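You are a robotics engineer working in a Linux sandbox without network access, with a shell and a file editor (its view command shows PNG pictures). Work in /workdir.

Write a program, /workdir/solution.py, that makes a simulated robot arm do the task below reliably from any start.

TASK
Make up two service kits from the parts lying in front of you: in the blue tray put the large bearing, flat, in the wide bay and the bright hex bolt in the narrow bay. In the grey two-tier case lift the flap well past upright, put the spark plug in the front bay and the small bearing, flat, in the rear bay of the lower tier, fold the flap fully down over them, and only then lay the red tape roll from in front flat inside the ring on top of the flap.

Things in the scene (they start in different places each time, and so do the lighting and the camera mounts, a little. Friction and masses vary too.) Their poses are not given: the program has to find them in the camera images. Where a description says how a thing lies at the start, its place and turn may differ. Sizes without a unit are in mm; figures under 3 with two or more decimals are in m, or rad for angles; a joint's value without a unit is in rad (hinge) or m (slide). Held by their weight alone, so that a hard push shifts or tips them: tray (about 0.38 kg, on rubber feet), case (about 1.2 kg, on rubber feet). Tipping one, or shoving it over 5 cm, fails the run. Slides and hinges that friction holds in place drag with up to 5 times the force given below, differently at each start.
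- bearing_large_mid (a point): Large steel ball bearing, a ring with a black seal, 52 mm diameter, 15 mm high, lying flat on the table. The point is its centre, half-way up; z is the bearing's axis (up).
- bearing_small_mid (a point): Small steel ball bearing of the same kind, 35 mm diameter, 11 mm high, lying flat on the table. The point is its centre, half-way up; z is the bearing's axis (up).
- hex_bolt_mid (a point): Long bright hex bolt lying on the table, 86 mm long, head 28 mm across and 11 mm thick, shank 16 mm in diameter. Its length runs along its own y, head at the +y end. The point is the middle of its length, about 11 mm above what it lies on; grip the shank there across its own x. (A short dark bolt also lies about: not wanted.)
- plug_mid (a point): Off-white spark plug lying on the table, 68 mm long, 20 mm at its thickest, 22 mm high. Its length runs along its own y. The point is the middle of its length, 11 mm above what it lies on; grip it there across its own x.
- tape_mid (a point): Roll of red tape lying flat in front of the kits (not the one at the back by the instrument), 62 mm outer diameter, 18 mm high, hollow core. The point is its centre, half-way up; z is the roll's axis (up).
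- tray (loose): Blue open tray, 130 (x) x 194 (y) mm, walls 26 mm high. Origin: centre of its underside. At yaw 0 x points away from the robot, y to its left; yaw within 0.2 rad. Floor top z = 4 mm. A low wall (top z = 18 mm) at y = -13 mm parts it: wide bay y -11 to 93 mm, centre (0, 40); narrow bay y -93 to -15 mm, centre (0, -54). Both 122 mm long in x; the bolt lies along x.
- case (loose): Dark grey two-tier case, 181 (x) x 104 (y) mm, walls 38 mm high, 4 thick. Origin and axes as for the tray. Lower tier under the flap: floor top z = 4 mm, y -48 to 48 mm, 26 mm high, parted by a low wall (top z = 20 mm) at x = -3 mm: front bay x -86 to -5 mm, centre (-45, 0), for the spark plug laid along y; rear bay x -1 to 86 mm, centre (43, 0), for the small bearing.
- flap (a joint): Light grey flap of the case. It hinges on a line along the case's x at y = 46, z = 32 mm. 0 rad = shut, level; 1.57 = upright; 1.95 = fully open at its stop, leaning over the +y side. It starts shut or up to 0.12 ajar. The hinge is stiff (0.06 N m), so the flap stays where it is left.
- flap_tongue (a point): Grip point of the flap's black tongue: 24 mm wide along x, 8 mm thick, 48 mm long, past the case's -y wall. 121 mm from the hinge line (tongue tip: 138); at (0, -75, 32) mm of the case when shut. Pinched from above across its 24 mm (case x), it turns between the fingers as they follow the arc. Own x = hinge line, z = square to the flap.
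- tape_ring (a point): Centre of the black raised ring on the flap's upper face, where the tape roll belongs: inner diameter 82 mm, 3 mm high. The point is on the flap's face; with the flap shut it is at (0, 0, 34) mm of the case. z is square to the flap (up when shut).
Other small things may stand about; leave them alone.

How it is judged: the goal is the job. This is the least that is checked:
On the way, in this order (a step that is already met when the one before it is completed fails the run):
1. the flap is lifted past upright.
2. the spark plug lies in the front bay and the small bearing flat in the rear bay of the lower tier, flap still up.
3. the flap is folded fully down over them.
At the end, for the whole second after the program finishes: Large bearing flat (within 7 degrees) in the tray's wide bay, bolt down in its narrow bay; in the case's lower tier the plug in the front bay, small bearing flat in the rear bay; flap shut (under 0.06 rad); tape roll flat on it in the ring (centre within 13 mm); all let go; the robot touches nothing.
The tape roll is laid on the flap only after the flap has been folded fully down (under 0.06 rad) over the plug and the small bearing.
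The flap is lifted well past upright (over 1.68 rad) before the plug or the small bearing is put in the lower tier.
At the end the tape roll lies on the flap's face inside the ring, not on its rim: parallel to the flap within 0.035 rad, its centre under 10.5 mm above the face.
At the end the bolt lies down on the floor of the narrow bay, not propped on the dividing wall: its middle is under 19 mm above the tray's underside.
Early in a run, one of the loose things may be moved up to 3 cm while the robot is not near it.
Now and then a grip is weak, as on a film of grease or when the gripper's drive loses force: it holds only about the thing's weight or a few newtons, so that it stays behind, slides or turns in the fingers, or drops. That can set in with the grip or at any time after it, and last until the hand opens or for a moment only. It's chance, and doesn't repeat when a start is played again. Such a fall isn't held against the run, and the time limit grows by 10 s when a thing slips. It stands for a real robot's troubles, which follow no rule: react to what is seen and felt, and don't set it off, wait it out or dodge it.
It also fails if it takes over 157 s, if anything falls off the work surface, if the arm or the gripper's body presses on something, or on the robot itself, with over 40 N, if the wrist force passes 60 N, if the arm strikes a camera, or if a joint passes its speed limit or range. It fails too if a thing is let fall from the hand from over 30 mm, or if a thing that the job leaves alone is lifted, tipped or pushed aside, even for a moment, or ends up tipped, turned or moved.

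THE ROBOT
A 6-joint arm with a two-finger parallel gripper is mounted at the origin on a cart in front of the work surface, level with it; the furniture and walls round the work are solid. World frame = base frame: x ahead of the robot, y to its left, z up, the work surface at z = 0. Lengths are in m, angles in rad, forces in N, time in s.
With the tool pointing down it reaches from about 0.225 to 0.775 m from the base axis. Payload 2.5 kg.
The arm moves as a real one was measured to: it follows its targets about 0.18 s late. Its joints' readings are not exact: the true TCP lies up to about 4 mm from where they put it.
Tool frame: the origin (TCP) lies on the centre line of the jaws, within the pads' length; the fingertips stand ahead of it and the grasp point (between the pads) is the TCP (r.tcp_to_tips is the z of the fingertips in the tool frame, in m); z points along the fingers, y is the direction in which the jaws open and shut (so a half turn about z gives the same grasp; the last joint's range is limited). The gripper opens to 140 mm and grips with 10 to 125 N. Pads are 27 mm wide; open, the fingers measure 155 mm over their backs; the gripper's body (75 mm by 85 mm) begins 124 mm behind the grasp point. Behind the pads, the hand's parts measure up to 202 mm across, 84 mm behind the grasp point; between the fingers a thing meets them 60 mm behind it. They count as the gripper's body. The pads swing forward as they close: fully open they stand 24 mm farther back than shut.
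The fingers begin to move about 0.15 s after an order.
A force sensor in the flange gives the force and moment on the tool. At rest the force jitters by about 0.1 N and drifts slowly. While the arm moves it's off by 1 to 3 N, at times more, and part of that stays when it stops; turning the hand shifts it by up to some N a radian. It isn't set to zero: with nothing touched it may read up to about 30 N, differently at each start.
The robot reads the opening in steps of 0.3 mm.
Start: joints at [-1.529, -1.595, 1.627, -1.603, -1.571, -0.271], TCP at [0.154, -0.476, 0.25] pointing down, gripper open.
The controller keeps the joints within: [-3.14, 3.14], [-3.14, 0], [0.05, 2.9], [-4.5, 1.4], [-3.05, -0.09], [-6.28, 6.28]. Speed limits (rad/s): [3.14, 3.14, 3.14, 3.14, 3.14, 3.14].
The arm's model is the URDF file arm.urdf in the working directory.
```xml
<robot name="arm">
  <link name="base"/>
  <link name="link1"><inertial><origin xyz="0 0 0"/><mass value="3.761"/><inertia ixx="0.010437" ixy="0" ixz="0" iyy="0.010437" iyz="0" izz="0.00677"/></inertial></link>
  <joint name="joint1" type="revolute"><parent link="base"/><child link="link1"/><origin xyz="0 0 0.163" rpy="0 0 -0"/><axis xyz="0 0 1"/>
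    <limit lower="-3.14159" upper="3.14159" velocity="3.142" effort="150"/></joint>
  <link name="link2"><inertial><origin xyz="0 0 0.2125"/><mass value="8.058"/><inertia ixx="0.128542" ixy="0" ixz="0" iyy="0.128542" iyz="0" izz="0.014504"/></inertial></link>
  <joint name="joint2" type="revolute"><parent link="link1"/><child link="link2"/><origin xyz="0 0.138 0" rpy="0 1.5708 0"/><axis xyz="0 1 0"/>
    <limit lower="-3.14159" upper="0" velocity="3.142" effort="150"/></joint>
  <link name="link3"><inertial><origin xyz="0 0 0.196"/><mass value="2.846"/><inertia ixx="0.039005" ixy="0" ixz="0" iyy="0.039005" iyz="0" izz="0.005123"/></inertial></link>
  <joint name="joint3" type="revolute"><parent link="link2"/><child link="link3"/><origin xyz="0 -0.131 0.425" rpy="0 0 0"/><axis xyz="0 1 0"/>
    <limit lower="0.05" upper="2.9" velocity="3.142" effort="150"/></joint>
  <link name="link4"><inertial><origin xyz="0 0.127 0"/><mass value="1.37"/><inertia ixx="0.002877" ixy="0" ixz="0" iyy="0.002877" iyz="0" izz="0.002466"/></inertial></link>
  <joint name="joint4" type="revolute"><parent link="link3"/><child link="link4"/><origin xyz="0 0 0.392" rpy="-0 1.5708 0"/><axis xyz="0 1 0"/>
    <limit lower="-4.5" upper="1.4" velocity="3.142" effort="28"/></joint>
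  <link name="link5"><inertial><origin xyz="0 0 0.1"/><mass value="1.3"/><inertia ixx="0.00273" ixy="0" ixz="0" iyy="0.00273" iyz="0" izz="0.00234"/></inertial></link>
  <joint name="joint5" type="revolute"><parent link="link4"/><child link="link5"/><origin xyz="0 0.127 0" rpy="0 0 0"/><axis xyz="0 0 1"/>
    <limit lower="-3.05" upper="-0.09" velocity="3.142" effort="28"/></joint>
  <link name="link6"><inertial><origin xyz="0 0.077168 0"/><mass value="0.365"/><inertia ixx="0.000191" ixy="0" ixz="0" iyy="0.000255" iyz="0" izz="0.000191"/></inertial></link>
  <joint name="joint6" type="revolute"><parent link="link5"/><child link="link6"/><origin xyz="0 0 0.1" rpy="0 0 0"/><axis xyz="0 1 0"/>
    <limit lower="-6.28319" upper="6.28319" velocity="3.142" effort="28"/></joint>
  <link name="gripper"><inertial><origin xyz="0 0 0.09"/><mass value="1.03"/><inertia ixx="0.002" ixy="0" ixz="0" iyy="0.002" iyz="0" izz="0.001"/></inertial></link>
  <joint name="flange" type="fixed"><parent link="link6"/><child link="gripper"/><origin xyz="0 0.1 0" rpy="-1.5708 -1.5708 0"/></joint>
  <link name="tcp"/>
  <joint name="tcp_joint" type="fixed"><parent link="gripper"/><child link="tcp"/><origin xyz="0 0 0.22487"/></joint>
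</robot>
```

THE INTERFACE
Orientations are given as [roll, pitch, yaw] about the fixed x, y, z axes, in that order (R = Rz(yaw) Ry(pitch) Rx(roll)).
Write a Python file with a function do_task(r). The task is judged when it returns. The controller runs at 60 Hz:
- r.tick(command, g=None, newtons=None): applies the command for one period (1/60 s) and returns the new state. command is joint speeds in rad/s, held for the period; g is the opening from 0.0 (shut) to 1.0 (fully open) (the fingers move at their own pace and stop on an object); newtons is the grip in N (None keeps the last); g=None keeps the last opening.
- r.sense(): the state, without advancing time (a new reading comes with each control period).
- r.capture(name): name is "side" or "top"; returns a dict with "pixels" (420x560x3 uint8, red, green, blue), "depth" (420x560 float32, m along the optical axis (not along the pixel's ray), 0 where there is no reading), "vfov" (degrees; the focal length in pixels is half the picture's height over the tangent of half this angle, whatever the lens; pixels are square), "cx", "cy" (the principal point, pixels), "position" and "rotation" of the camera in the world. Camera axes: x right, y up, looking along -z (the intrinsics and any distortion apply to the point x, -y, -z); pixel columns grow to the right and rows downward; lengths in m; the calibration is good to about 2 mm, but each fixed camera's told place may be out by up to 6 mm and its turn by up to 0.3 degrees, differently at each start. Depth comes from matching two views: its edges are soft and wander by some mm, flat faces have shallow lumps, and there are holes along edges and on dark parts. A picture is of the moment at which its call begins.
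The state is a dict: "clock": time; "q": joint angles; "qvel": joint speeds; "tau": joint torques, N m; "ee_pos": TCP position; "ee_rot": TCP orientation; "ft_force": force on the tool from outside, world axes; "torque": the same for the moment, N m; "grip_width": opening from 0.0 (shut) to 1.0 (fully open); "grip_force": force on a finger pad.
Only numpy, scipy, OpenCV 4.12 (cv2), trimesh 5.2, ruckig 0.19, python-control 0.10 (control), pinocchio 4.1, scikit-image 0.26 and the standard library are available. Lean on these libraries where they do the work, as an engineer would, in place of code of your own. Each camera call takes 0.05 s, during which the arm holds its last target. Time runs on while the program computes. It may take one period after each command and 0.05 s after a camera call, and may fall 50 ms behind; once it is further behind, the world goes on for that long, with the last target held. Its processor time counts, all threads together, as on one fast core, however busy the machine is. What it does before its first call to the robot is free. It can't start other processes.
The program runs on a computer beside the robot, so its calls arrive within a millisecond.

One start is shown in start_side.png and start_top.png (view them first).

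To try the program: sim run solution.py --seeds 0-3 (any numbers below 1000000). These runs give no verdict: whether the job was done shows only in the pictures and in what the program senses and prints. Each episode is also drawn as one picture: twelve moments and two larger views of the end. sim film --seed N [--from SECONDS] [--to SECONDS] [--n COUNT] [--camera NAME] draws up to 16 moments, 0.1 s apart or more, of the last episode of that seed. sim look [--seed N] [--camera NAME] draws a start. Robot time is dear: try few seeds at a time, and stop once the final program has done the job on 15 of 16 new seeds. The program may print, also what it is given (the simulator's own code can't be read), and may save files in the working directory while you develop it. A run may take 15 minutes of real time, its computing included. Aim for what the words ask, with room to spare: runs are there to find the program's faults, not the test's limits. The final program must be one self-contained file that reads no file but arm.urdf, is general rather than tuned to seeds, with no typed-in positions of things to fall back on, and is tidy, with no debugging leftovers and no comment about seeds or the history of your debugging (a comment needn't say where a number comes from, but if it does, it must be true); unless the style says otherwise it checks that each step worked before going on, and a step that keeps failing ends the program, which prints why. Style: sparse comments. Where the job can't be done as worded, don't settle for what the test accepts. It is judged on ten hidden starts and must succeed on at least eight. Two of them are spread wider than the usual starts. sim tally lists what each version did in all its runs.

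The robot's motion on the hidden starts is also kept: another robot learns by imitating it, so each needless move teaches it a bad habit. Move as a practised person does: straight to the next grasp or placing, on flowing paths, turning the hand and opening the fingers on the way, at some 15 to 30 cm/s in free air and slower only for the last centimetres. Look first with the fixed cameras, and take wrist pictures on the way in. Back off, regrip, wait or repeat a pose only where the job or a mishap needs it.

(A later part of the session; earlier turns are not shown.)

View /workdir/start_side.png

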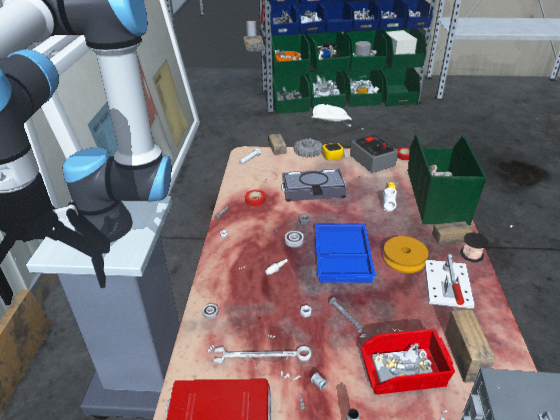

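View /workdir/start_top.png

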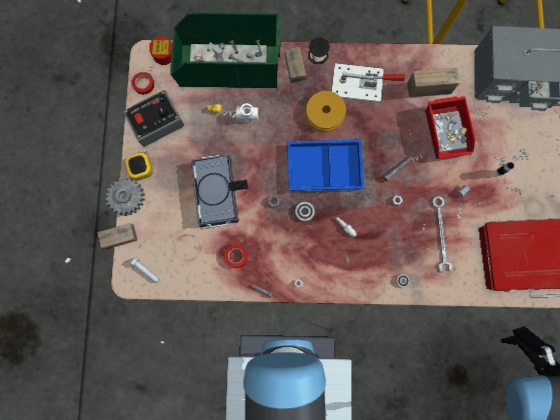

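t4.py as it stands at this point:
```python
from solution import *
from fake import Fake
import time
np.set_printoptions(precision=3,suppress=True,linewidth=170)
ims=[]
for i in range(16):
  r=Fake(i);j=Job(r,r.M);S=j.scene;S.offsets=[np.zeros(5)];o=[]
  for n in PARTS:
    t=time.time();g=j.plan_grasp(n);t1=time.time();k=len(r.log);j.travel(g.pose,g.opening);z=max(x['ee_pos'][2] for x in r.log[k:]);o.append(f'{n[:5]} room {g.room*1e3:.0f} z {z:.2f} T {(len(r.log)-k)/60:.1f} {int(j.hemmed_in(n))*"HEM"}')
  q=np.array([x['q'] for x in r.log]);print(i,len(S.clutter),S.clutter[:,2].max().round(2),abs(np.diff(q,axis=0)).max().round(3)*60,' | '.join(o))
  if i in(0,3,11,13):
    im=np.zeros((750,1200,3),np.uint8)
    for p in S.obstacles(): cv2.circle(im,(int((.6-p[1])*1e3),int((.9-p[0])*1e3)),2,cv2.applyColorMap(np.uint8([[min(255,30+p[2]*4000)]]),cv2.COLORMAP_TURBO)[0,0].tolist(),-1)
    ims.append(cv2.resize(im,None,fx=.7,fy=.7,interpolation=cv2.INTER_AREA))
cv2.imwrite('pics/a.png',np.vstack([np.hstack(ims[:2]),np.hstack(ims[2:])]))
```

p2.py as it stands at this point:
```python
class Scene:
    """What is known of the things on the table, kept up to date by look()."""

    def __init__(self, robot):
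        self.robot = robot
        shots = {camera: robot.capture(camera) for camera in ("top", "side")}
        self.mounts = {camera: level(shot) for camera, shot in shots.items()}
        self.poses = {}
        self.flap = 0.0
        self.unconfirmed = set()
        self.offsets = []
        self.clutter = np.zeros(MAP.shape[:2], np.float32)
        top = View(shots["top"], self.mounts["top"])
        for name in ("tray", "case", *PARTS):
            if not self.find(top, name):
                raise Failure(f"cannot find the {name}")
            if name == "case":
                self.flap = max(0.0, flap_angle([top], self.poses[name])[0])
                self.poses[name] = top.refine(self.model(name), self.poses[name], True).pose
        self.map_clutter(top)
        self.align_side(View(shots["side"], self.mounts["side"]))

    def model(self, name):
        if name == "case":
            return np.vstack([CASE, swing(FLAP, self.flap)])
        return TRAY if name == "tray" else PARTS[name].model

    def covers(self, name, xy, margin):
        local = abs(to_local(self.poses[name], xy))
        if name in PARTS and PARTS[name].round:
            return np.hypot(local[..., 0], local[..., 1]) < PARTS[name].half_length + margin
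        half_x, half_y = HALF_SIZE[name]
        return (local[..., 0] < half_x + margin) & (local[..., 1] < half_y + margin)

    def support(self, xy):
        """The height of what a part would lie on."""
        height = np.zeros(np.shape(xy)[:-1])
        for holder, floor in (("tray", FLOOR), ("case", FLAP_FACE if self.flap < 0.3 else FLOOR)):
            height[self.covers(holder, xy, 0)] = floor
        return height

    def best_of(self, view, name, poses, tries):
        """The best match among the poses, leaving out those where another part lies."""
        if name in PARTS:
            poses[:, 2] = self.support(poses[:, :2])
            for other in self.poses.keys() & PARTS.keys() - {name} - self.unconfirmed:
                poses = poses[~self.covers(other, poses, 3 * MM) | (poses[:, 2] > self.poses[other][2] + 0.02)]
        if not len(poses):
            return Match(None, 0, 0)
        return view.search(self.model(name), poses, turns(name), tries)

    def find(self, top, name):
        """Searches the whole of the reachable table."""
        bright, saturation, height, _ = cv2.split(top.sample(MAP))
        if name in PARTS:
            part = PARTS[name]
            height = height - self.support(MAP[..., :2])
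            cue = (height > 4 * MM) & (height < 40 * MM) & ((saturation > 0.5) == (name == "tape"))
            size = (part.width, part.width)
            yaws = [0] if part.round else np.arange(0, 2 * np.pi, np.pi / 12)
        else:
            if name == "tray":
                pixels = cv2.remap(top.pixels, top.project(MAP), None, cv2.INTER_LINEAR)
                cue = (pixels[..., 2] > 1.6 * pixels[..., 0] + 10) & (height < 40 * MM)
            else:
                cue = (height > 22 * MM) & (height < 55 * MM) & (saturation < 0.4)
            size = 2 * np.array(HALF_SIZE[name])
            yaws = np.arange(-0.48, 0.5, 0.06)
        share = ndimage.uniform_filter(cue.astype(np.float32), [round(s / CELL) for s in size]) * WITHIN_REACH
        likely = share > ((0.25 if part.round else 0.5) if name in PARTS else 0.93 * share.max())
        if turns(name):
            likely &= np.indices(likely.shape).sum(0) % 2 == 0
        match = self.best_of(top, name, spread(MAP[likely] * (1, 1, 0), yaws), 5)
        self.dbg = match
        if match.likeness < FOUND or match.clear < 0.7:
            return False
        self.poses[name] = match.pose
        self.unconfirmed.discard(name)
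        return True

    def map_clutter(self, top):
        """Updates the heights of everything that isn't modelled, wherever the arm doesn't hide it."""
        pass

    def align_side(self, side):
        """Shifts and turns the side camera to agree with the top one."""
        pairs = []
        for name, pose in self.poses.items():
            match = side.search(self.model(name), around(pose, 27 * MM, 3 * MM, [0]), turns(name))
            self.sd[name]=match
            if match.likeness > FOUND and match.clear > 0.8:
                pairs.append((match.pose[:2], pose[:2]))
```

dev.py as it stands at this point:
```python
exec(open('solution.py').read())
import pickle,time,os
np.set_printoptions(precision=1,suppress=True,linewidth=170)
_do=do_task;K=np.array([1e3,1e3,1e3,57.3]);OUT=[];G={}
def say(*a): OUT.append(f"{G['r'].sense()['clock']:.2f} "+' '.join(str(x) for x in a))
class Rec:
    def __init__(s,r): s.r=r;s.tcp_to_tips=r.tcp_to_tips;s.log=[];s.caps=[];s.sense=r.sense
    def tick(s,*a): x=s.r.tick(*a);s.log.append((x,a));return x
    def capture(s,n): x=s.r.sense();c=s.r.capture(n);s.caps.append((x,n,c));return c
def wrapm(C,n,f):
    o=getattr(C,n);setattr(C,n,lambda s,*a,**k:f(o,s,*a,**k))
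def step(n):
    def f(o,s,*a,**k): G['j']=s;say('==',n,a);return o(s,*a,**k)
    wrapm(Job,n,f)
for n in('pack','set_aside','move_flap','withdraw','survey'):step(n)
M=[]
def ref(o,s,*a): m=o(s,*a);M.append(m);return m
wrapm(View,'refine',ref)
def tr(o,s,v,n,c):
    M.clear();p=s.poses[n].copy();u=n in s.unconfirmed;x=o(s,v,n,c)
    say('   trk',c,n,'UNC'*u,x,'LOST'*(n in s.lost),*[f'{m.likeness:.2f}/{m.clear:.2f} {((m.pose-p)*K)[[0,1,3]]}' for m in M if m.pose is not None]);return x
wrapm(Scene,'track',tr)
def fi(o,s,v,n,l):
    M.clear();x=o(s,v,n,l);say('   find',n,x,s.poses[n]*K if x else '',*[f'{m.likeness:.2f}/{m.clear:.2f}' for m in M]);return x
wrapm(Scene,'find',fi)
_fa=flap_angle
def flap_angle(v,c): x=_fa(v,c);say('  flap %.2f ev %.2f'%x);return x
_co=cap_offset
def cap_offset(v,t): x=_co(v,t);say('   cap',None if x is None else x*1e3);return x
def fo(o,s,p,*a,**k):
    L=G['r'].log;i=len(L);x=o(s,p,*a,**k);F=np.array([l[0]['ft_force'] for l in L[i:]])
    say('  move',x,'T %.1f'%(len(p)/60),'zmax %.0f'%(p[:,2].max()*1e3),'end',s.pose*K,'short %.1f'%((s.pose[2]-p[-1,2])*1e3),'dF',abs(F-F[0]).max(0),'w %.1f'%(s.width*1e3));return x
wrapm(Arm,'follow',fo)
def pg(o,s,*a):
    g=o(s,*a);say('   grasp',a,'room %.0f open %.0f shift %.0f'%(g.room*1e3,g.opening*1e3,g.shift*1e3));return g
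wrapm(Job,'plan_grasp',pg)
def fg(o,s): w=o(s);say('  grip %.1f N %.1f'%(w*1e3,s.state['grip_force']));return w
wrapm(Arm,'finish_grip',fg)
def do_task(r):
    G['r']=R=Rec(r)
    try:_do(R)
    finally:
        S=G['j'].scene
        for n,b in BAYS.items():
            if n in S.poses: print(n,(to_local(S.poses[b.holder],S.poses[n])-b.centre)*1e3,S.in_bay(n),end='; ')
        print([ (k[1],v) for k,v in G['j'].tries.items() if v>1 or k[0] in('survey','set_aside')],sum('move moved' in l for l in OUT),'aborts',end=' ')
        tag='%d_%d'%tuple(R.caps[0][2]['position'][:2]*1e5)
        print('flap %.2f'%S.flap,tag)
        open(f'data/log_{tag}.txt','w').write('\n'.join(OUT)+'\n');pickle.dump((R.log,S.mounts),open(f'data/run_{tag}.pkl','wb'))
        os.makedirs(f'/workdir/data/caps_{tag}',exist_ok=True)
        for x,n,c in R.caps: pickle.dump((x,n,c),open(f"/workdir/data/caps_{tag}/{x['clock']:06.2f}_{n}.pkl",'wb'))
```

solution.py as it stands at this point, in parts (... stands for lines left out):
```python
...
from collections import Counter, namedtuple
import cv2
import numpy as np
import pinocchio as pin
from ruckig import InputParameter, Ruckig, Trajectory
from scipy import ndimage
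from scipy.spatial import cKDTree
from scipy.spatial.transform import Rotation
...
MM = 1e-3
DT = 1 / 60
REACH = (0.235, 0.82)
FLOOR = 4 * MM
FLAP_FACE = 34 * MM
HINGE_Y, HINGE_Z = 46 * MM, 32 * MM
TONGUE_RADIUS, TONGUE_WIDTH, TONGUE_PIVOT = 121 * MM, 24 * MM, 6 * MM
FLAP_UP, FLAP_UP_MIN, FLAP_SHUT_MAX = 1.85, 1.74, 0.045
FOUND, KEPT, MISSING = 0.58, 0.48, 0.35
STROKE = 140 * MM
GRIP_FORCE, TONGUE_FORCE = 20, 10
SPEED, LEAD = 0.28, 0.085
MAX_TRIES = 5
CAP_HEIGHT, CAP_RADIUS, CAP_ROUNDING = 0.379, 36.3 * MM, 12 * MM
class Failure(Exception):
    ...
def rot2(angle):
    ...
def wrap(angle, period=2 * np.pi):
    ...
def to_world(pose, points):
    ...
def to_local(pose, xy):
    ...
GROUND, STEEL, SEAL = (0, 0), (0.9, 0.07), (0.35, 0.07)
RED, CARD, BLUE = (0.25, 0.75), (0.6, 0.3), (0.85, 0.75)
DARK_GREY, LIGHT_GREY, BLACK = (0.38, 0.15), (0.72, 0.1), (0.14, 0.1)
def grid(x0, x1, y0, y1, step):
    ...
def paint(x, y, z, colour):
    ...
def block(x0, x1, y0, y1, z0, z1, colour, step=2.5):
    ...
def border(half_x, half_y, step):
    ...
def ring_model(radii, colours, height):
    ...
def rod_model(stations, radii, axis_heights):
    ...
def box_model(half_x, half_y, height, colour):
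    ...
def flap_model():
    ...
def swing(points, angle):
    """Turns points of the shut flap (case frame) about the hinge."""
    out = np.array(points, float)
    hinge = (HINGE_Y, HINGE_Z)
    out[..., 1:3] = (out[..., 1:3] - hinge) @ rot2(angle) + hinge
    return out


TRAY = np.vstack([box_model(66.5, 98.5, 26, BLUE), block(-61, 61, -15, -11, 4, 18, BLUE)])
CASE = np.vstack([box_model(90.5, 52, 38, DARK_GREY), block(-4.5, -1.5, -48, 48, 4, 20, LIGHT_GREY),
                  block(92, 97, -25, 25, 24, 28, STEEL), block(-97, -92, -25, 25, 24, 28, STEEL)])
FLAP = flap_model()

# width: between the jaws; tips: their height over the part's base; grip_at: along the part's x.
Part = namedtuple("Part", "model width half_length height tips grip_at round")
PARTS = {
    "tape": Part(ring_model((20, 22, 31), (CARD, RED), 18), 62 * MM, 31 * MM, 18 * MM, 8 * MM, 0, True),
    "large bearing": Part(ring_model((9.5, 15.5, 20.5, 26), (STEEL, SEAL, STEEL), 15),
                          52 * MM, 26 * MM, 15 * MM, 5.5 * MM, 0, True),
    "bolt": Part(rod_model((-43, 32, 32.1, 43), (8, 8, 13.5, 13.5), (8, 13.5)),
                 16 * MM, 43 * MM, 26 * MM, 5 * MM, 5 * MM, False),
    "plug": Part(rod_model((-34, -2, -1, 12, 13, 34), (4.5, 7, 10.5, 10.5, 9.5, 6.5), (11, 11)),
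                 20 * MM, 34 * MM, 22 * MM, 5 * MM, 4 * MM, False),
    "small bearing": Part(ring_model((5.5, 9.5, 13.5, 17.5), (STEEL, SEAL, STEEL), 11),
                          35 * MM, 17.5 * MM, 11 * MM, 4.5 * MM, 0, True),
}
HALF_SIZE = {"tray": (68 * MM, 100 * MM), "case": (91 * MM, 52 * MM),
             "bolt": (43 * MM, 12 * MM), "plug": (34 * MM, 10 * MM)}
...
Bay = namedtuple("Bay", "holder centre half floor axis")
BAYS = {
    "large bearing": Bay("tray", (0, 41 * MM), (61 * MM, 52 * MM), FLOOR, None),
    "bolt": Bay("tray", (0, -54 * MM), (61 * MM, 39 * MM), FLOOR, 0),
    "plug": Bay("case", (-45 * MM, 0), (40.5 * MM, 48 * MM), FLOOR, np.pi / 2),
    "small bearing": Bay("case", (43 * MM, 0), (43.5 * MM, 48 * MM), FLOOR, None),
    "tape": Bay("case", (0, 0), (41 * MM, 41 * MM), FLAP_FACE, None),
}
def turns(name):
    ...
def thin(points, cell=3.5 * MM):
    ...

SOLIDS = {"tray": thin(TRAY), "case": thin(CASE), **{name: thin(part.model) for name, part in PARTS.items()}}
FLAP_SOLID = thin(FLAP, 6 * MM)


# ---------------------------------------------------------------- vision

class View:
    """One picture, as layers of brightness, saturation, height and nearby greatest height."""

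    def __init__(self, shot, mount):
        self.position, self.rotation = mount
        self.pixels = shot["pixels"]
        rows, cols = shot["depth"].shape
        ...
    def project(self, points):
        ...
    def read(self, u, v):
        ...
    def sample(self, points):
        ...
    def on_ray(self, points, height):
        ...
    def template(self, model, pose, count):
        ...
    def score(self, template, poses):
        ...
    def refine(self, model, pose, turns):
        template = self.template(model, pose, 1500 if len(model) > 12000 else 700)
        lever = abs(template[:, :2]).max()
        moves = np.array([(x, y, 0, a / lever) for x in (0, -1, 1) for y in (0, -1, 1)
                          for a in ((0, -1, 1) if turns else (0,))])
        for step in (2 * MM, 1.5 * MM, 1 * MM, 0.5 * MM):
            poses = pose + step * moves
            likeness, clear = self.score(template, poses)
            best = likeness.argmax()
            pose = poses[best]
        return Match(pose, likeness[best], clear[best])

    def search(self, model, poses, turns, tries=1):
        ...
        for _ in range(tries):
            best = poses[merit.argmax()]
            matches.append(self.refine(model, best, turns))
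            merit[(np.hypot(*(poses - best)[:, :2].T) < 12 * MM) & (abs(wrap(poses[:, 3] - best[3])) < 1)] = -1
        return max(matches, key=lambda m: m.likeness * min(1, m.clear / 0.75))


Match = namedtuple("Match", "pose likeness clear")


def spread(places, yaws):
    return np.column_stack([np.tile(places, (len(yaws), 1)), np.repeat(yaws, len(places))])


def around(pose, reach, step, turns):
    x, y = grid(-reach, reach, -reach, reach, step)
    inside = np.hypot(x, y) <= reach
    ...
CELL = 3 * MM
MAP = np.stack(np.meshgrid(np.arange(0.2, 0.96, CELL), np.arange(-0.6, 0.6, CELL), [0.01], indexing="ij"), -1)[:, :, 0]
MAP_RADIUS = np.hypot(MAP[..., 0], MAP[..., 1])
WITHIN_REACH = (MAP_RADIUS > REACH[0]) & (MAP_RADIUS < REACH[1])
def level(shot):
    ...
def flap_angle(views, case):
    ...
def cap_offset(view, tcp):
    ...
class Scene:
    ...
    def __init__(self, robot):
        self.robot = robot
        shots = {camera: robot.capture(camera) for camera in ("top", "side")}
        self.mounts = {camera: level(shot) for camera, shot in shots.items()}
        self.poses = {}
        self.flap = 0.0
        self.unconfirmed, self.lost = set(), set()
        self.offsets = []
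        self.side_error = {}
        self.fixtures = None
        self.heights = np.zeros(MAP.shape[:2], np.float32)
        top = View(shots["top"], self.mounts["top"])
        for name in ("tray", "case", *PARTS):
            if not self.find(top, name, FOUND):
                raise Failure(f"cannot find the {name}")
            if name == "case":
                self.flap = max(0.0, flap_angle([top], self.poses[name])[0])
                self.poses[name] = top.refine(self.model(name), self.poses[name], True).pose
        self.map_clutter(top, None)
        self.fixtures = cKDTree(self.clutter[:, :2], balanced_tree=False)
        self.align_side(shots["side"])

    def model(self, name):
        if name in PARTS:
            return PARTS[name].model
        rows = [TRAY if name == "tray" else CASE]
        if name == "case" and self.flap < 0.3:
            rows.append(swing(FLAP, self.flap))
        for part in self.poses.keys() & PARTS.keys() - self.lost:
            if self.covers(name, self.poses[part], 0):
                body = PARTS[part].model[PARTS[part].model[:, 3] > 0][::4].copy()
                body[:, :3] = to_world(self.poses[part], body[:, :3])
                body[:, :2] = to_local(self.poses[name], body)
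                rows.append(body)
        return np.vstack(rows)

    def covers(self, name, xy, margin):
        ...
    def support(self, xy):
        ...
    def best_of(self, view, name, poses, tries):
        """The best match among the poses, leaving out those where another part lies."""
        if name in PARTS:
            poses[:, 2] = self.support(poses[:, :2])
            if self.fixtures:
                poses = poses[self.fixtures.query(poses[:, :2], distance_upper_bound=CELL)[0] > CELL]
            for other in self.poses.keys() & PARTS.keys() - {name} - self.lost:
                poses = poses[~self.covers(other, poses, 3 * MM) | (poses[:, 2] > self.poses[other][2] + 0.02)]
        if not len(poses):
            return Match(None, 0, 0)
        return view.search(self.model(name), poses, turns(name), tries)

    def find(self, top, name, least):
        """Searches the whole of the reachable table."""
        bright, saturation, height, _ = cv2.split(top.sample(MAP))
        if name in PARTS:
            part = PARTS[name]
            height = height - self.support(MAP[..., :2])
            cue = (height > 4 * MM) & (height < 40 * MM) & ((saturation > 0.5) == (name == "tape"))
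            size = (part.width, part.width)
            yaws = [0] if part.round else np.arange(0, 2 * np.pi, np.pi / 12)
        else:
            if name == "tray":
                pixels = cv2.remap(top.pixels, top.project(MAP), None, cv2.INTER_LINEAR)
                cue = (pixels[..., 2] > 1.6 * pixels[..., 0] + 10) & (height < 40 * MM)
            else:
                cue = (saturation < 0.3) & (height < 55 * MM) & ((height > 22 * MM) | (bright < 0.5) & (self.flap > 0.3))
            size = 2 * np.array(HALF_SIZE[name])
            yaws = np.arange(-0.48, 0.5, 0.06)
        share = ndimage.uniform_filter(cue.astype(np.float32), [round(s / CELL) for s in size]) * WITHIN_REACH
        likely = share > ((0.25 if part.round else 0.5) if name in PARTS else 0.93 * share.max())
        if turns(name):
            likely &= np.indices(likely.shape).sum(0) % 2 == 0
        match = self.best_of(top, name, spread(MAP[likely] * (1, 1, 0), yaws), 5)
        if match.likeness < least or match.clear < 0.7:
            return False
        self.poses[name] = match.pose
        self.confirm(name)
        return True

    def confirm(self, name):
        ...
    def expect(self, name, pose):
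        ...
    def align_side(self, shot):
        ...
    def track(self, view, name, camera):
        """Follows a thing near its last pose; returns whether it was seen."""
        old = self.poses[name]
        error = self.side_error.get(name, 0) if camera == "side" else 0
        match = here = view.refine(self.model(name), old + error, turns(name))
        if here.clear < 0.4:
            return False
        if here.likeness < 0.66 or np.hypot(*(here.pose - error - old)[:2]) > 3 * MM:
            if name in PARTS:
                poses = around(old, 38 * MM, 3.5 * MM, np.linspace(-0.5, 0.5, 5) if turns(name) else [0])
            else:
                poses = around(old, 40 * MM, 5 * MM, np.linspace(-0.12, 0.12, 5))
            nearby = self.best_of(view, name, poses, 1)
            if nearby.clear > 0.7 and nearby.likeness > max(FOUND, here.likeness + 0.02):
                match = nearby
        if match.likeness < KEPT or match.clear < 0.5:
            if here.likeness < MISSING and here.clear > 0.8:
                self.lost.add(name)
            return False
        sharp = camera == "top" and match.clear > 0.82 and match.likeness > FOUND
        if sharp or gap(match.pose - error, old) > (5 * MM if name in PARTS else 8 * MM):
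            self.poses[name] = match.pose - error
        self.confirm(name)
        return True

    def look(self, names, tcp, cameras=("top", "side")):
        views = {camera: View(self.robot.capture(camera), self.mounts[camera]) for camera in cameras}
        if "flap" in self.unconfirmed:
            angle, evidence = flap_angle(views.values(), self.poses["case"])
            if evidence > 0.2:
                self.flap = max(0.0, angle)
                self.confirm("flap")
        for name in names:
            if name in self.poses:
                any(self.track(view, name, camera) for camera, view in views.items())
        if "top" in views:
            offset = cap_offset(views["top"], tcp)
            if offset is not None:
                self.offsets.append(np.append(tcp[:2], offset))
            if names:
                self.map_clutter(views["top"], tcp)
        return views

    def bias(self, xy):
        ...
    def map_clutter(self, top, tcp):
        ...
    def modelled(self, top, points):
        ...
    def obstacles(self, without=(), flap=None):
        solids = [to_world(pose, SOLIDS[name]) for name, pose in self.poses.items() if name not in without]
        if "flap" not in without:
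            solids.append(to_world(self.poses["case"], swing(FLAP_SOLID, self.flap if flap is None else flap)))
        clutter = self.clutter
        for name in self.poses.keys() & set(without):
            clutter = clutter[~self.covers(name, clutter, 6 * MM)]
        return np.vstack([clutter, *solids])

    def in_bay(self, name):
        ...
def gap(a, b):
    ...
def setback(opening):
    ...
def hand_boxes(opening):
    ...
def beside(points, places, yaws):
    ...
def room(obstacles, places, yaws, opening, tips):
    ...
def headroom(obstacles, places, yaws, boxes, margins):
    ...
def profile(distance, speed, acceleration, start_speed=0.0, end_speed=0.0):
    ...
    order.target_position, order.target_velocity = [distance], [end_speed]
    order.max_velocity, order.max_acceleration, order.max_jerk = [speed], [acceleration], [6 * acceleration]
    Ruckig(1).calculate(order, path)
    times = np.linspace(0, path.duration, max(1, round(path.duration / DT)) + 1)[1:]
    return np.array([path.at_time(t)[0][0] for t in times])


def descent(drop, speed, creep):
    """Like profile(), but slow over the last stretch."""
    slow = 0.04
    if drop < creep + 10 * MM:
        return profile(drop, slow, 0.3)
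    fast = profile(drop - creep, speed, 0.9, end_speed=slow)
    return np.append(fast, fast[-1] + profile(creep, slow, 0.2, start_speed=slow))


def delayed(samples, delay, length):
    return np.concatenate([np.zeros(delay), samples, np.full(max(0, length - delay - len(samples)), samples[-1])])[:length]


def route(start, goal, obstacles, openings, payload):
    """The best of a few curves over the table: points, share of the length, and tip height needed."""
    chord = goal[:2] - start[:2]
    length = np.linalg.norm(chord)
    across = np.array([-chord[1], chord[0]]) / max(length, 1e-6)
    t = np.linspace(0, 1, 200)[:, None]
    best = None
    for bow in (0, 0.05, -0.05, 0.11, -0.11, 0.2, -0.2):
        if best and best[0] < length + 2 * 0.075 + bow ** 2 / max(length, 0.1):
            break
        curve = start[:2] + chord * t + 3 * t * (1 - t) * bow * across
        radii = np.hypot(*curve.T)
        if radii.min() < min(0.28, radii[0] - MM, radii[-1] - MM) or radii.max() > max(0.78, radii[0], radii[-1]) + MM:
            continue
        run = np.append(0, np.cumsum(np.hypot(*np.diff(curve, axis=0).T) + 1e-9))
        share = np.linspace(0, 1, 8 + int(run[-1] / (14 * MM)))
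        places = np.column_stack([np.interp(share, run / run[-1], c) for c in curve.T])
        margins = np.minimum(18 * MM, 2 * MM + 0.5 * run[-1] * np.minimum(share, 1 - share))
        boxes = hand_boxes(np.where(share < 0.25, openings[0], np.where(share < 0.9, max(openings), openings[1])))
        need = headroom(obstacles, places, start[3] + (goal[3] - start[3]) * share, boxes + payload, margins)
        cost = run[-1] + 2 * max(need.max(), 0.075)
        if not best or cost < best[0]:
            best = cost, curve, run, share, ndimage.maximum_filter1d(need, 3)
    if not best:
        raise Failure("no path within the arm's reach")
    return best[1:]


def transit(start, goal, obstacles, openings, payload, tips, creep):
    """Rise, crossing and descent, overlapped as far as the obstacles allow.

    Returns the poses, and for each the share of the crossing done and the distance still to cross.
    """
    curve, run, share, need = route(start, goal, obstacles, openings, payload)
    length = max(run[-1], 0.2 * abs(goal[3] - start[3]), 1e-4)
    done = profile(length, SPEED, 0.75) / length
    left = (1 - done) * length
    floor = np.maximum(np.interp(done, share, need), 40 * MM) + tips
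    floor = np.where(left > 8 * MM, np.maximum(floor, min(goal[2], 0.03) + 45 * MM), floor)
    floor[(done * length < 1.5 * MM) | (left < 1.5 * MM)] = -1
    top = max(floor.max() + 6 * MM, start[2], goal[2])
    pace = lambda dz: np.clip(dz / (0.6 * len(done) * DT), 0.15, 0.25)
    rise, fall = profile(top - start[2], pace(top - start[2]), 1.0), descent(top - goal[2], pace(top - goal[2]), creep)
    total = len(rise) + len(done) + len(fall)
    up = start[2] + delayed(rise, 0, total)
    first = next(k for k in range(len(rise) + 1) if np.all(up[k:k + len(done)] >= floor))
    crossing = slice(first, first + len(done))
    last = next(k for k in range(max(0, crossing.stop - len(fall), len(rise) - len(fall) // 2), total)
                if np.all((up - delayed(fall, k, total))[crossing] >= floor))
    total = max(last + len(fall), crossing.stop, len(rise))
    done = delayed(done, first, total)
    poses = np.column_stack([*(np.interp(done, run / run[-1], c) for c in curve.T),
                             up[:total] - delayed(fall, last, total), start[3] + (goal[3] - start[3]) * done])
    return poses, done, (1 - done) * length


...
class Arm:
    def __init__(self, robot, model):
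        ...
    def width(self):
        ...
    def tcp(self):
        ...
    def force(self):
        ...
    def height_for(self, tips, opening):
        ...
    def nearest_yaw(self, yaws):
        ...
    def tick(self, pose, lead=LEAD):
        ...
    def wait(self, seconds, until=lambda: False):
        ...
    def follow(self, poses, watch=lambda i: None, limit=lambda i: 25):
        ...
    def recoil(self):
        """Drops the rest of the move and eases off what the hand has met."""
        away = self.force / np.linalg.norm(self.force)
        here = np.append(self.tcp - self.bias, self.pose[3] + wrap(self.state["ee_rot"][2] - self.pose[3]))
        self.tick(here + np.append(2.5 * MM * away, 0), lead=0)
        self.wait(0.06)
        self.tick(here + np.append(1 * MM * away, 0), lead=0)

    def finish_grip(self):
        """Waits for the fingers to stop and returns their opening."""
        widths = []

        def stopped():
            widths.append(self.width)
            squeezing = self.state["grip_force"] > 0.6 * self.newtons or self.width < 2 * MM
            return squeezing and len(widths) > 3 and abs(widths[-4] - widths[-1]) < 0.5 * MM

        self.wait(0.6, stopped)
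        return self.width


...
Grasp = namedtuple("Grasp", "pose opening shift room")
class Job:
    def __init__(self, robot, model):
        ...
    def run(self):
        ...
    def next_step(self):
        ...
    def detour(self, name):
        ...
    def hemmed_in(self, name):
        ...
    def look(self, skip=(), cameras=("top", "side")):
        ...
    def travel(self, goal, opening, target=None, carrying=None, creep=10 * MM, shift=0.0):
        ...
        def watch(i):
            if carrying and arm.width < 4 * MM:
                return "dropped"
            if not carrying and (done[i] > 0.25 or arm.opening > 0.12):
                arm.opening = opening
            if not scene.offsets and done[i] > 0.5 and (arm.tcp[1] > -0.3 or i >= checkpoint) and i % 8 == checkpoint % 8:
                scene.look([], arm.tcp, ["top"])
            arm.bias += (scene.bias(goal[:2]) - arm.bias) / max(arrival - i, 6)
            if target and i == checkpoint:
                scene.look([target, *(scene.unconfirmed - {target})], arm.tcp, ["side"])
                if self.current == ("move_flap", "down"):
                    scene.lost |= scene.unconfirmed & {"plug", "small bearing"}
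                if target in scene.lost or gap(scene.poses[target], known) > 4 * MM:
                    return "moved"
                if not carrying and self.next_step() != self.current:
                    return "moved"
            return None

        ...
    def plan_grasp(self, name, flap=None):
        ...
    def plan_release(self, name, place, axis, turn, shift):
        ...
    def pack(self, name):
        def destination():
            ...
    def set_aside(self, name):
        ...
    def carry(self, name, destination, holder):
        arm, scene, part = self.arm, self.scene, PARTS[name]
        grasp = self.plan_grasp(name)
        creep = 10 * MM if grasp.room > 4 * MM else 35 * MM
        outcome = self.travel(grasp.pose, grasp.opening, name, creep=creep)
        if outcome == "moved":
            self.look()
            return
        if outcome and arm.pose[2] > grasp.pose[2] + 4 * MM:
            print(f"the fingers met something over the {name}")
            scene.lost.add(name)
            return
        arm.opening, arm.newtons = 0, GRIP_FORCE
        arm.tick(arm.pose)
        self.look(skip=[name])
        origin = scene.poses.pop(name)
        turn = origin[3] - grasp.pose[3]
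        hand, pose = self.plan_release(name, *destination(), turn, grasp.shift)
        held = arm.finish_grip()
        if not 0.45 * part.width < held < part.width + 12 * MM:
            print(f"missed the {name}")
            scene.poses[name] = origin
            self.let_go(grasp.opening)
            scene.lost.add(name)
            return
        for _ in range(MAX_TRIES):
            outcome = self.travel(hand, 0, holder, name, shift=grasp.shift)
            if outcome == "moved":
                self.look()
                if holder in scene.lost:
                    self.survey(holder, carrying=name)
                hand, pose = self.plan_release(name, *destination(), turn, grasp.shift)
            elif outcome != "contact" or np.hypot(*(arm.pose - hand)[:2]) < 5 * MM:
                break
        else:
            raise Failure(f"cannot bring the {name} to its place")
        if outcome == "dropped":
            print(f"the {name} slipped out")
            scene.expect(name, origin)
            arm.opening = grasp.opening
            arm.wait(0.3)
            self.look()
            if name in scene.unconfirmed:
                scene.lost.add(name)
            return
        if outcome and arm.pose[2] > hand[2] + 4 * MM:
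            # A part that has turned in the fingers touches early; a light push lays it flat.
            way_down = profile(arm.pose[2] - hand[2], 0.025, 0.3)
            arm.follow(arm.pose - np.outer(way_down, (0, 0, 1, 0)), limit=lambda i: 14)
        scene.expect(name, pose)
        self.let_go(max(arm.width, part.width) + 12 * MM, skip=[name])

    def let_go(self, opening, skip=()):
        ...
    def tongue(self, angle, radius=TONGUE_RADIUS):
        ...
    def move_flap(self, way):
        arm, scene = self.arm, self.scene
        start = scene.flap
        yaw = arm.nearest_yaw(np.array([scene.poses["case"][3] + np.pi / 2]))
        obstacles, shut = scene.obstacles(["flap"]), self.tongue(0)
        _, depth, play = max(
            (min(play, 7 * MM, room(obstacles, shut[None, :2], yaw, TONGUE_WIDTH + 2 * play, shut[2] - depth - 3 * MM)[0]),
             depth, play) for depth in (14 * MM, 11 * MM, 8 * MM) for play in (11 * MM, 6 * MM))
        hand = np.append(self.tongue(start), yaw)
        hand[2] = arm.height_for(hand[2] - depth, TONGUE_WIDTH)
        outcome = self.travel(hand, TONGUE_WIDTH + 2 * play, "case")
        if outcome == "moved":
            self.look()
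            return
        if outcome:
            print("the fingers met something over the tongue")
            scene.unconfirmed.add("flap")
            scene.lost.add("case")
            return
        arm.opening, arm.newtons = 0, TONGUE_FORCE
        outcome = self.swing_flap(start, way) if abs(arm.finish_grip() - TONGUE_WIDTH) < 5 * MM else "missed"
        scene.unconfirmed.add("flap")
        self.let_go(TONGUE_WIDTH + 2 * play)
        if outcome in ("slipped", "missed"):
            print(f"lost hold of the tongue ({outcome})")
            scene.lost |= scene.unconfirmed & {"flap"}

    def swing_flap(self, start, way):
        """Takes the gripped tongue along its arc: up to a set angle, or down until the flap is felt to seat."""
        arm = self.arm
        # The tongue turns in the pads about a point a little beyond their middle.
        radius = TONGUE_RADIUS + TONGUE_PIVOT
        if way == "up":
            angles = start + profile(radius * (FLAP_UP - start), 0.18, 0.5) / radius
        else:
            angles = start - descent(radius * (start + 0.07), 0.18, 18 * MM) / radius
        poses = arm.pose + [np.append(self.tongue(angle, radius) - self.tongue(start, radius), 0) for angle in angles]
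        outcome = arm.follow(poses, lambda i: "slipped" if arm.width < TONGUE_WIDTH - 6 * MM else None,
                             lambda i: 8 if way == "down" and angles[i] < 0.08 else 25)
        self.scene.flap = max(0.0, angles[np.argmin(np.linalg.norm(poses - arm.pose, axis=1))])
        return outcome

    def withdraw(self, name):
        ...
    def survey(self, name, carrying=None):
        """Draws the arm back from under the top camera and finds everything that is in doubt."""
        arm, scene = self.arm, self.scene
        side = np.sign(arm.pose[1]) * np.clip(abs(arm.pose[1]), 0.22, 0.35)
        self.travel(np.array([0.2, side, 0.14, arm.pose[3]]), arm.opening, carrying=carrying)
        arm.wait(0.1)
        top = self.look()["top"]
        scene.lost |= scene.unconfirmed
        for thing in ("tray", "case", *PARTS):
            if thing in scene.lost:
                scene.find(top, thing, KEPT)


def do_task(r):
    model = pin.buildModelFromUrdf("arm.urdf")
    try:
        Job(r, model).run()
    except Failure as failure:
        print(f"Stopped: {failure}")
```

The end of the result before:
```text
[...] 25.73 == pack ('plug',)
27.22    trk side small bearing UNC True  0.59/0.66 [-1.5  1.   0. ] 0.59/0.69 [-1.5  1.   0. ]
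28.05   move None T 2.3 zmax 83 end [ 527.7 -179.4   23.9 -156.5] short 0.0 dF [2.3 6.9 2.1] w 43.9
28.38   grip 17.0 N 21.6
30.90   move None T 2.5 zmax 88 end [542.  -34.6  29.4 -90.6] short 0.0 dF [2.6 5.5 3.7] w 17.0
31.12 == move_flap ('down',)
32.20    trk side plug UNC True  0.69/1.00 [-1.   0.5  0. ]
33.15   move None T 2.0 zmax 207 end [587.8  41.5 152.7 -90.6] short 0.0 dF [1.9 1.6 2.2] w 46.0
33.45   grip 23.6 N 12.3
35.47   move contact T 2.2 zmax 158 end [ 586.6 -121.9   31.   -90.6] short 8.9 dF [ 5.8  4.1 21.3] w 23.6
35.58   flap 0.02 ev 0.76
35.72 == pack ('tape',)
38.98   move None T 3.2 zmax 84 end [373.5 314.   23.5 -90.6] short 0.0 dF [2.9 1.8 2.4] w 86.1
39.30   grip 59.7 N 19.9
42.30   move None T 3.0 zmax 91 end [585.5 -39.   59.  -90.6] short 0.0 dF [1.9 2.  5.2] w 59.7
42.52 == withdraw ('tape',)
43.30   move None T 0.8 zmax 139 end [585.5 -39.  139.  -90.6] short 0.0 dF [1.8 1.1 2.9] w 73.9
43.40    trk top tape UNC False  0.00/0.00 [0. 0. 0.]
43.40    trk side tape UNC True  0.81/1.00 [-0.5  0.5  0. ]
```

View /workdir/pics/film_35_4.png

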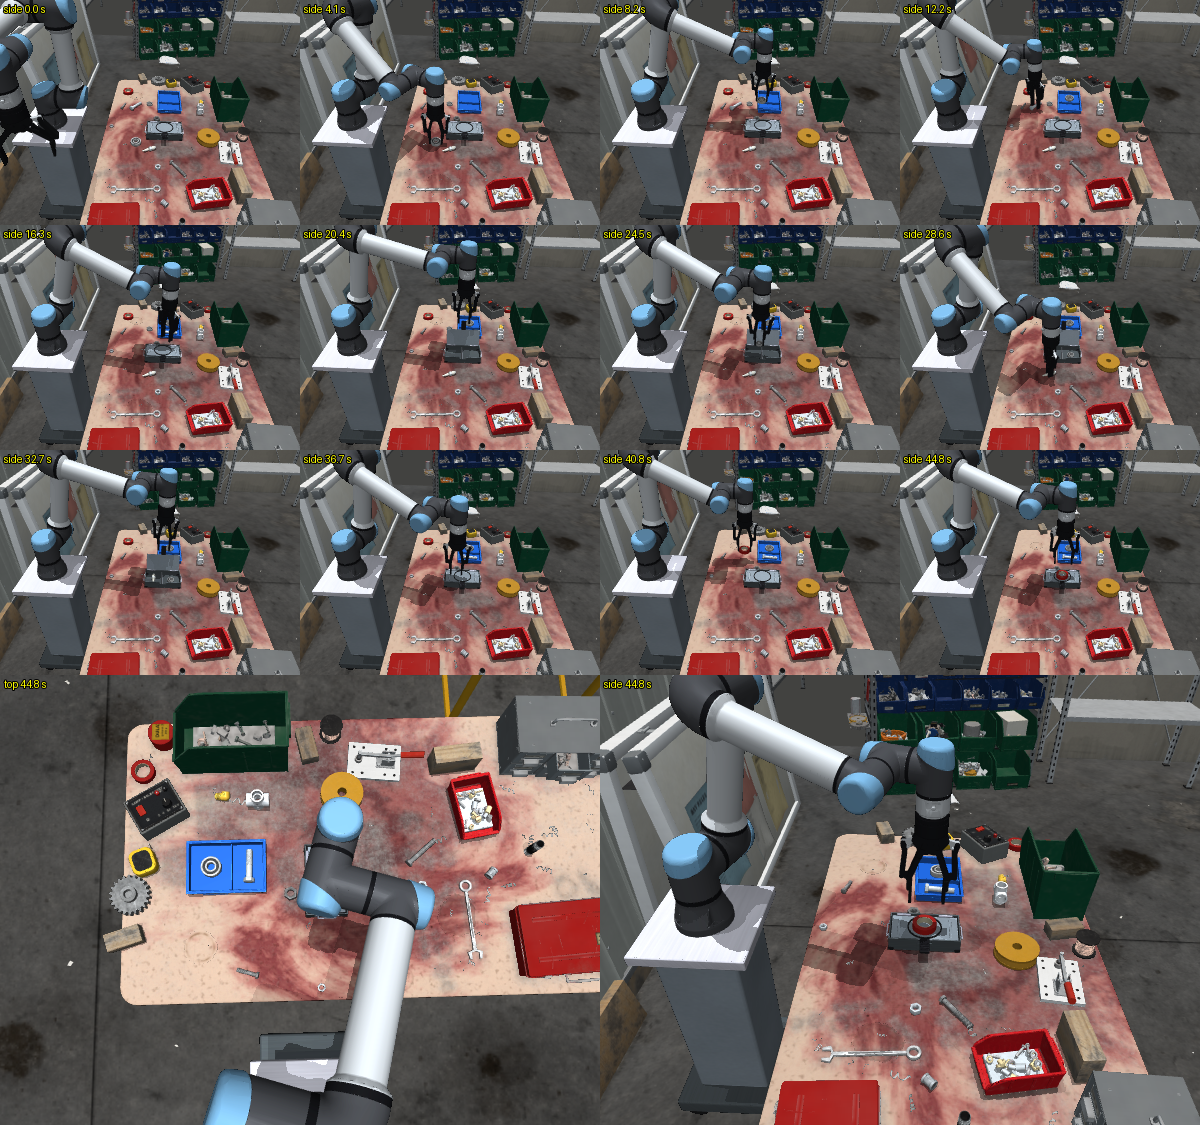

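```bash
cd /workdir; python3 - <<'E'
s=open('solution.py').read()
def rep(a,b):
    global s
    assert s.count(a)==1,(a,s.count(a));s=s.replace(a,b)
rep("26 * MM, 5 * MM, 5 * MM, False","26 * MM, 5 * MM, 6.5 * MM, False")
rep("22 * MM, 5 * MM, 4 * MM, False","22 * MM, 5 * MM, 5 * MM, False")
rep("def find(self, top, name, least):","def find(self, top, name):")
rep("if match.likeness < least or","if match.likeness < KEPT or")
rep("self.find(top, name, FOUND)","self.find(top, name)")
rep("scene.find(top, thing, KEPT)","scene.find(top, thing)")
rep('((saturation > 0.5) == (name == "tape"))','((saturation > 0.45) == (name == "tape"))')
rep("cue = (saturation < 0.3) & (height < 55 * MM) & ((height > 22 * MM) | (bright < 0.5) & (self.flap > 0.3))",
"""inside = (bright < 0.5) & (saturation < 0.25) & (self.flap > 0.3)
                cue = (saturation < 0.4) & (height < 55 * MM) & ((height > 22 * MM) | inside)""")
rep('''        self.poses[name] = match.pose
        self.confirm(name)
        return True
''','''        self.move(name, match.pose)
        self.confirm(name)
        return True

    def contents(self, holder):
        return [name for name in PARTS if name in self.poses and self.covers(holder, self.poses[name], 0)]

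    def move(self, name, pose):
        """Sets a thing's pose; what lies in a holder goes with it."""
        if name in self.poses and name not in PARTS:
            old = self.poses[name]
            for part in self.contents(name):
                x, y, z, yaw = self.poses[part]
                self.poses[part] = np.array([*to_world(pose, to_local(old, (x, y))), z, yaw + pose[3] - old[3]])
                if name == "tray" and gap(pose, old) > 8 * MM:
                    self.unconfirmed.add(part)
        self.poses[name] = pose
''')
rep('''        for part in self.poses.keys() & PARTS.keys() - self.lost:
            if self.covers(name, self.poses[part], 0):
                body = PARTS[part].model[PARTS[part].model[:, 3] > 0][::4].copy()
                body[:, :3] = to_world(self.poses[part], body[:, :3])
                body[:, :2] = to_local(self.poses[name], body)
                rows.append(body)
''','''        for part in self.contents(name):
            body = PARTS[part].model[PARTS[part].model[:, 3] > 0][::4].copy()
            body[:, :3] = to_world(self.poses[part], body[:, :3])
            body[:, :2] = to_local(self.poses[name], body)
            rows.append(body)
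''')
rep('''        return Match(pose, likeness[best], clear[best])''','''            if step == 2 * MM:
                at_start = likeness[0]
        return Match(pose, likeness[best], clear[best], at_start)''')
rep('''Match = namedtuple("Match", "pose likeness clear")


''','')
rep('''class View:''','''# clear: the share of the thing that isn't hidden; unrefined: the likeness where refining began.
Match = namedtuple("Match", "pose likeness clear unrefined")


class View:''')
rep("Match(None, 0, 0)","Match(None, 0, 0, 0)")
rep('''            if here.likeness < MISSING and here.clear > 0.8:''','''            if here.likeness < MISSING and here.clear > 0.8 and (camera == "top" or name in self.side_error):''')
rep('''        if sharp or gap(match.pose - error, old) > (5 * MM if name in PARTS else 8 * MM):
            self.poses[name] = match.pose - error
''','''        shifted = gap(match.pose - error, old) > (5 * MM if name in PARTS else 8 * MM)
        if sharp or (shifted and match.likeness > here.unrefined + 0.12):
            self.move(name, match.pose - error)
''')
rep("if evidence > 0.2:","if evidence > 0.3:")
rep('''            solids.append(to_world(self.poses["case"], swing(FLAP_SOLID, self.flap if flap is None else flap)))
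''','''            angles = np.linspace(0, 1.95, 6) if "flap" in self.lost else [self.flap if flap is None else flap]
            solids += [to_world(self.poses["case"], swing(FLAP_SOLID, angle)) for angle in angles]
''')
rep('''def descent(drop, speed, creep):
    """Like profile(), but slow over the last stretch."""
    slow = 0.04
''','''def descent(drop, speed, creep, slow=0.04):
    """Like profile(), but slow over the last stretch."""
''')
rep("descent(radius * (start + 0.07), 0.18, 18 * MM)","descent(radius * (start + 0.07), 0.18, 15 * MM, 0.025)")
a=s.index("def route(");b=s.index("def transit(")
s=s[:a]+'''def curves(start, goal):
    """The straight way, then bowed and hooked ones, shortest first, with the distance along each."""
    chord = goal - start
    across = np.array([-chord[1], chord[0]]) / max(np.linalg.norm(chord), 1e-6)
    t = np.linspace(0, 1, 200)[:, None]
    shapes = [(0, 1 / 3, 2 / 3)] + [(side * bow, *along) for side in (1, -1) for bow in (0.06, 0.12, 0.2)
                                    for along in ((1 / 3, 2 / 3), (0.5, 1.15), (-0.15, 0.5))]
    found = []
    for bow, first, second in shapes:
        curve = start + chord * (3 * t * (1 - t) * (first * (1 - t) + second * t) + t ** 3) + 3 * t * (1 - t) * bow * across
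        radii = np.hypot(*curve.T)
        if radii.min() > min(0.28, radii[0], radii[-1]) - 5 * MM and radii.max() < max(0.78, radii[0], radii[-1]) + MM:
            found.append((curve, np.append(0, np.cumsum(np.hypot(*np.diff(curve, axis=0).T) + 1e-9))))
    return sorted(found, key=lambda item: item[1][-1])


def route(start, goal, obstacles, openings, payload):
    """The cheapest way over the table: points, distances along them, and the tip height needed by share."""
    def heights(curve, run, among):
        share = np.linspace(0, 1, 8 + int(run[-1] / (14 * MM)))
        places = np.column_stack([np.interp(share, run / run[-1], c) for c in curve.T])
        margins = np.minimum(18 * MM, 2 * MM + 0.5 * run[-1] * np.minimum(share, 1 - share))
        boxes = hand_boxes(np.where(share < 0.25, openings[0], np.where(share < 0.9, max(openings), openings[1])))
        return share, headroom(among, places, start[3] + (goal[3] - start[3]) * share, boxes + payload, margins)

    tall = obstacles[obstacles[:, 2] > 55 * MM]
    low = max(0.075, start[2], goal[2])
    best = None
    for curve, run in curves(start[:2], goal[:2]):
        if best and best[0] <= run[-1] + 2 * low:
            break
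        # A carried part stays over the table, in case it drops.
        overhang = max(0, min(start[0], goal[0], 0.36) - curve[:, 0].min()) if payload else 0
        cost = run[-1] + 2 * max(heights(curve, run, tall)[1].max(), low) + 20 * overhang
        if not best or cost < best[0]:
            best = cost, curve, run
    if not best:
        raise Failure("no path within the arm's reach")
    _, curve, run = best
    share, need = heights(curve, run, obstacles)
    return curve, run, share, ndimage.maximum_filter1d(need, 3)


'''+s[b:]
rep('''    floor = np.where(left > 8 * MM, np.maximum(floor, min(goal[2], 0.03) + 45 * MM), floor)
''','''    if length > 0.06:
        floor = np.where(left > 8 * MM, np.maximum(floor, min(goal[2], 0.03) + 45 * MM), floor)
''')
rep("top = max(floor.max() + 6 * MM, start[2], goal[2])","top = max(floor.max() + 6 * MM * (floor.max() > start[2]), start[2], goal[2])")
rep("np.all(up[k:k + len(done)] >= floor))","np.all(up[k:k + len(done)] > floor - 1e-6))")
rep("[crossing] >= floor))","[crossing] > floor - 1e-6))")
rep('''            squeezing = self.state["grip_force"] > 0.6 * self.newtons or self.width < 2 * MM
            return squeezing and len(widths) > 3 and abs(widths[-4] - widths[-1]) < 0.5 * MM
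''','''            return self.width < wide - 2 * MM and len(widths) > 3 and abs(widths[-4] - widths[-1]) < 0.5 * MM
''')
rep('''    def finish_grip(self):
        """Waits for the fingers to stop and returns their opening."""''','''    def finish_grip(self, wide):
        """Waits for the fingers to close from their wide opening and stop; returns the width held."""''')
rep("held = arm.finish_grip()","held = arm.finish_grip(grasp.opening)")
rep('''        outcome = self.swing_flap(start, way) if abs(arm.finish_grip() - TONGUE_WIDTH) < 5 * MM else "missed"''','''        held = arm.finish_grip(opening)
        outcome = self.swing_flap(start, way) if abs(held - TONGUE_WIDTH) < 5 * MM else "missed"''')
rep('''        outcome = self.travel(hand, TONGUE_WIDTH + 2 * play, "case")''','''        opening = TONGUE_WIDTH + 2 * play
        outcome = self.travel(hand, opening, "case")''')
rep("self.let_go(TONGUE_WIDTH + 2 * play)","self.let_go(opening)")
rep('''                if self.current == ("move_flap", "down"):
                    scene.lost |= scene.unconfirmed & {"plug", "small bearing"}
''','''                if self.current == ("move_flap", "down"):
                    scene.lost |= scene.unconfirmed & {"plug", "small bearing"}
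                elif scene.flap > 0.3:
                    scene.lost |= scene.unconfirmed & {"flap"}
''')
rep('''scene.look([], arm.tcp, ["top"])''','''scene.look([target], arm.tcp, ["top"])''')
rep('''            if names:
                self.map_clutter(views["top"], tcp)''','''            if "side" in views:
                self.map_clutter(views["top"], tcp)''')
open('solution.py','w').write(s)
s=open('dev.py').read()
s=s.replace("def fi(o,s,v,n,l):\n    M.clear();x=o(s,v,n,l)","def fi(o,s,v,n):\n    M.clear();x=o(s,v,n)").replace("def fg(o,s): w=o(s)","def fg(o,s,a): w=o(s,a)")
s=s.replace("    try:_do(R)\n","    try:_do(R);audit(R)\n").replace("def do_task(r):","""def circ(v,c,z,f,r0,r1):
    c=np.array([c[0],c[1],z]);t=np.linspace(0,6.283,90,endpoint=False);o=np.c_[np.cos(t),np.sin(t),0*t];rad=np.arange(r0,r1,.25)*MM
    for _ in range(3):
        e=rad[f(v.sample(c+o[:,None]*rad[:,None]))];A=np.c_[o[:,:2],np.ones(90)];k=np.ones(90,bool)
        for b in(4,2,1.5,1.5): w=np.linalg.lstsq(A[k],e[k],rcond=None)[0];k=abs(e-A@w)<b*MM
        c[:2]+=w[:2]
    return c[:2]
def audit(R):
    j=G['j'];S=j.scene;a=j.arm;print('job time %.1f'%R.sense()['clock'],end=' ');G['end']=len(R.log);n=len(OUT)
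    j.travel(np.array([.2,np.sign(a.pose[1])*.25,.14,a.pose[3]]),a.opening);a.wait(.2)
    v=View(R.capture('top'),S.mounts['top']);c=S.poses['case']
    ring=circ(v,c,.036,lambda L:L[...,0].argmin(1),37,50)
    tp=v.refine(PARTS['tape'].model,S.poses['tape'],False);tp=v.refine(PARTS['tape'].model,tp.pose,False)
    print('AUDIT tape-ring',(tp.pose[:2]-ring)*1e3,'%.2f'%tp.likeness,'ring-case',(ring-c[:2])*1e3,'flap %.2f'%_fa([v],c)[0],*['%.2f'%v.refine(PARTS[k].model,S.poses[k],turns(k)).likeness for k in('bolt','large bearing')]);del OUT[n:]
def do_task(r):""")
open('dev.py','w').write(s)
E
python3 t4.py | cut -c1-170 | head -4; rm -r data/run_* data/log_* data/caps_*;  sim run dev.py --seeds 2,5,6,7 | grep -v drawn
```

```text
seed 2: ran (47.13 s, 0.72 s of it while the program computed)
  peaks (forces smoothed over 0.04 s; joint_speed as a share of its limit): {'wrist_N': 18.24, 'joint_speed': 0.52}
  printed:
    job time 43.4 AUDIT tape-ring [-0.8 -0.6] 0.83 ring-case [ 0.3 -0.9] flap 0.01 0.85 0.83
    large bearing [-0. -0.] True; bolt [-0.1 -0.5] True; plug [-0. -0.] True; small bearing [-0.  0.] True; tape [0. 0.] True; [('large bearing', 2)] 1 aborts flap 0.01 28731_3452
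seed 5: ran (48.94 s, 0.66 s of it while the program computed)
  peaks (forces smoothed over 0.04 s; joint_speed as a share of its limit): {'wrist_N': 18.83, 'joint_speed': 0.41}
  printed:
    job time 45.0 AUDIT tape-ring [1.1 0.8] 0.85 ring-case [-0.1 -0.8] flap 0.00 0.88 0.85
    large bearing [ 0. -0.] True; bolt [0. 0.] True; plug [0. 0.] True; small bearing [ 1.1 -0.3] True; tape [0. 0.] True; [('down', 2), ('small bearing', 1)] 1 aborts flap 0.01 27765_4044
seed 6: ran (46.6 s, 0.6 s of it while the program computed)
  peaks (forces smoothed over 0.04 s; joint_speed as a share of its limit): {'wrist_N': 17.63, 'joint_speed': 0.55}
  printed:
    the tape slipped out
    job time 42.7 AUDIT tape-ring [-0.8 -0.9] 0.82 ring-case [ 0.8 -0.1] flap 0.01 0.87 0.85
    large bearing [-1.  -1.5] True; bolt [ 0. -0.] True; plug [0. 0.] True; small bearing [0. 0.] True; tape [0. 0.] True; [('tape', 2)] 0 aborts flap 0.01 28543_2172
seed 7: ran (47.14 s, 0.74 s of it while the program computed)
  peaks (forces smoothed over 0.04 s; joint_speed as a share of its limit): {'wrist_N': 18.53, 'joint_speed': 0.5}
  printed:
    the large bearing slipped out
    job time 43.6 AUDIT tape-ring [-0.6  1.8] 0.82 ring-case [ 0.6 -1.8] flap 0.01 0.87 0.85
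    large bearing [0. 0.] True; bolt [-1.5 -1. ] True; plug [-0.  0.] True; small bearing [0. 0.] True; tape [0. 0.] True; [('large bearing', 2)] 0 aborts flap 0.00 30236_5097
4 run
Traceback (most recent call last):
  File "/workdir/t4.py", line 9, in <module>
    t=time.time();g=j.plan_grasp(n);t1=time.time();k=len(r.log);j.travel(g.pose,g.opening);z=max(x['ee_pos'][2] for x in r.log[k:]);o.append(f'{n[:5]} room {g.room*1e3:.0f} z {z:.2f} T {(len(r.log)-k)/60:.1f} {int(j.hemmed_in(n))*"HEM"}')
                                                                ~~~~~~~~^^^^^^^^^^^^^^^^^^
  File "/workdir/solution.py", line 981, in travel
    return arm.follow(poses, watch, lambda i: 9 if i > arrival + 6 else 25)
           ~~~~~~~~~~^^^^^^^^^^^^^^^^^^^^^^^^^^^^^^^^^^^^^^^^^^^^^^^^^^^^^^
  File "/workdir/solution.py", line 859, in follow
    reason = watch(i)
  File "/workdir/solution.py", line 968, in watch
    arm.bias += (scene.bias(goal[:2]) - arm.bias) / max(arrival - i, 6)
                 ~~~~~~~~~~~~~~~~~~~~~^~~~~~~~~~
ValueError: operands could not be broadcast together with shapes (4,) (3,)
```

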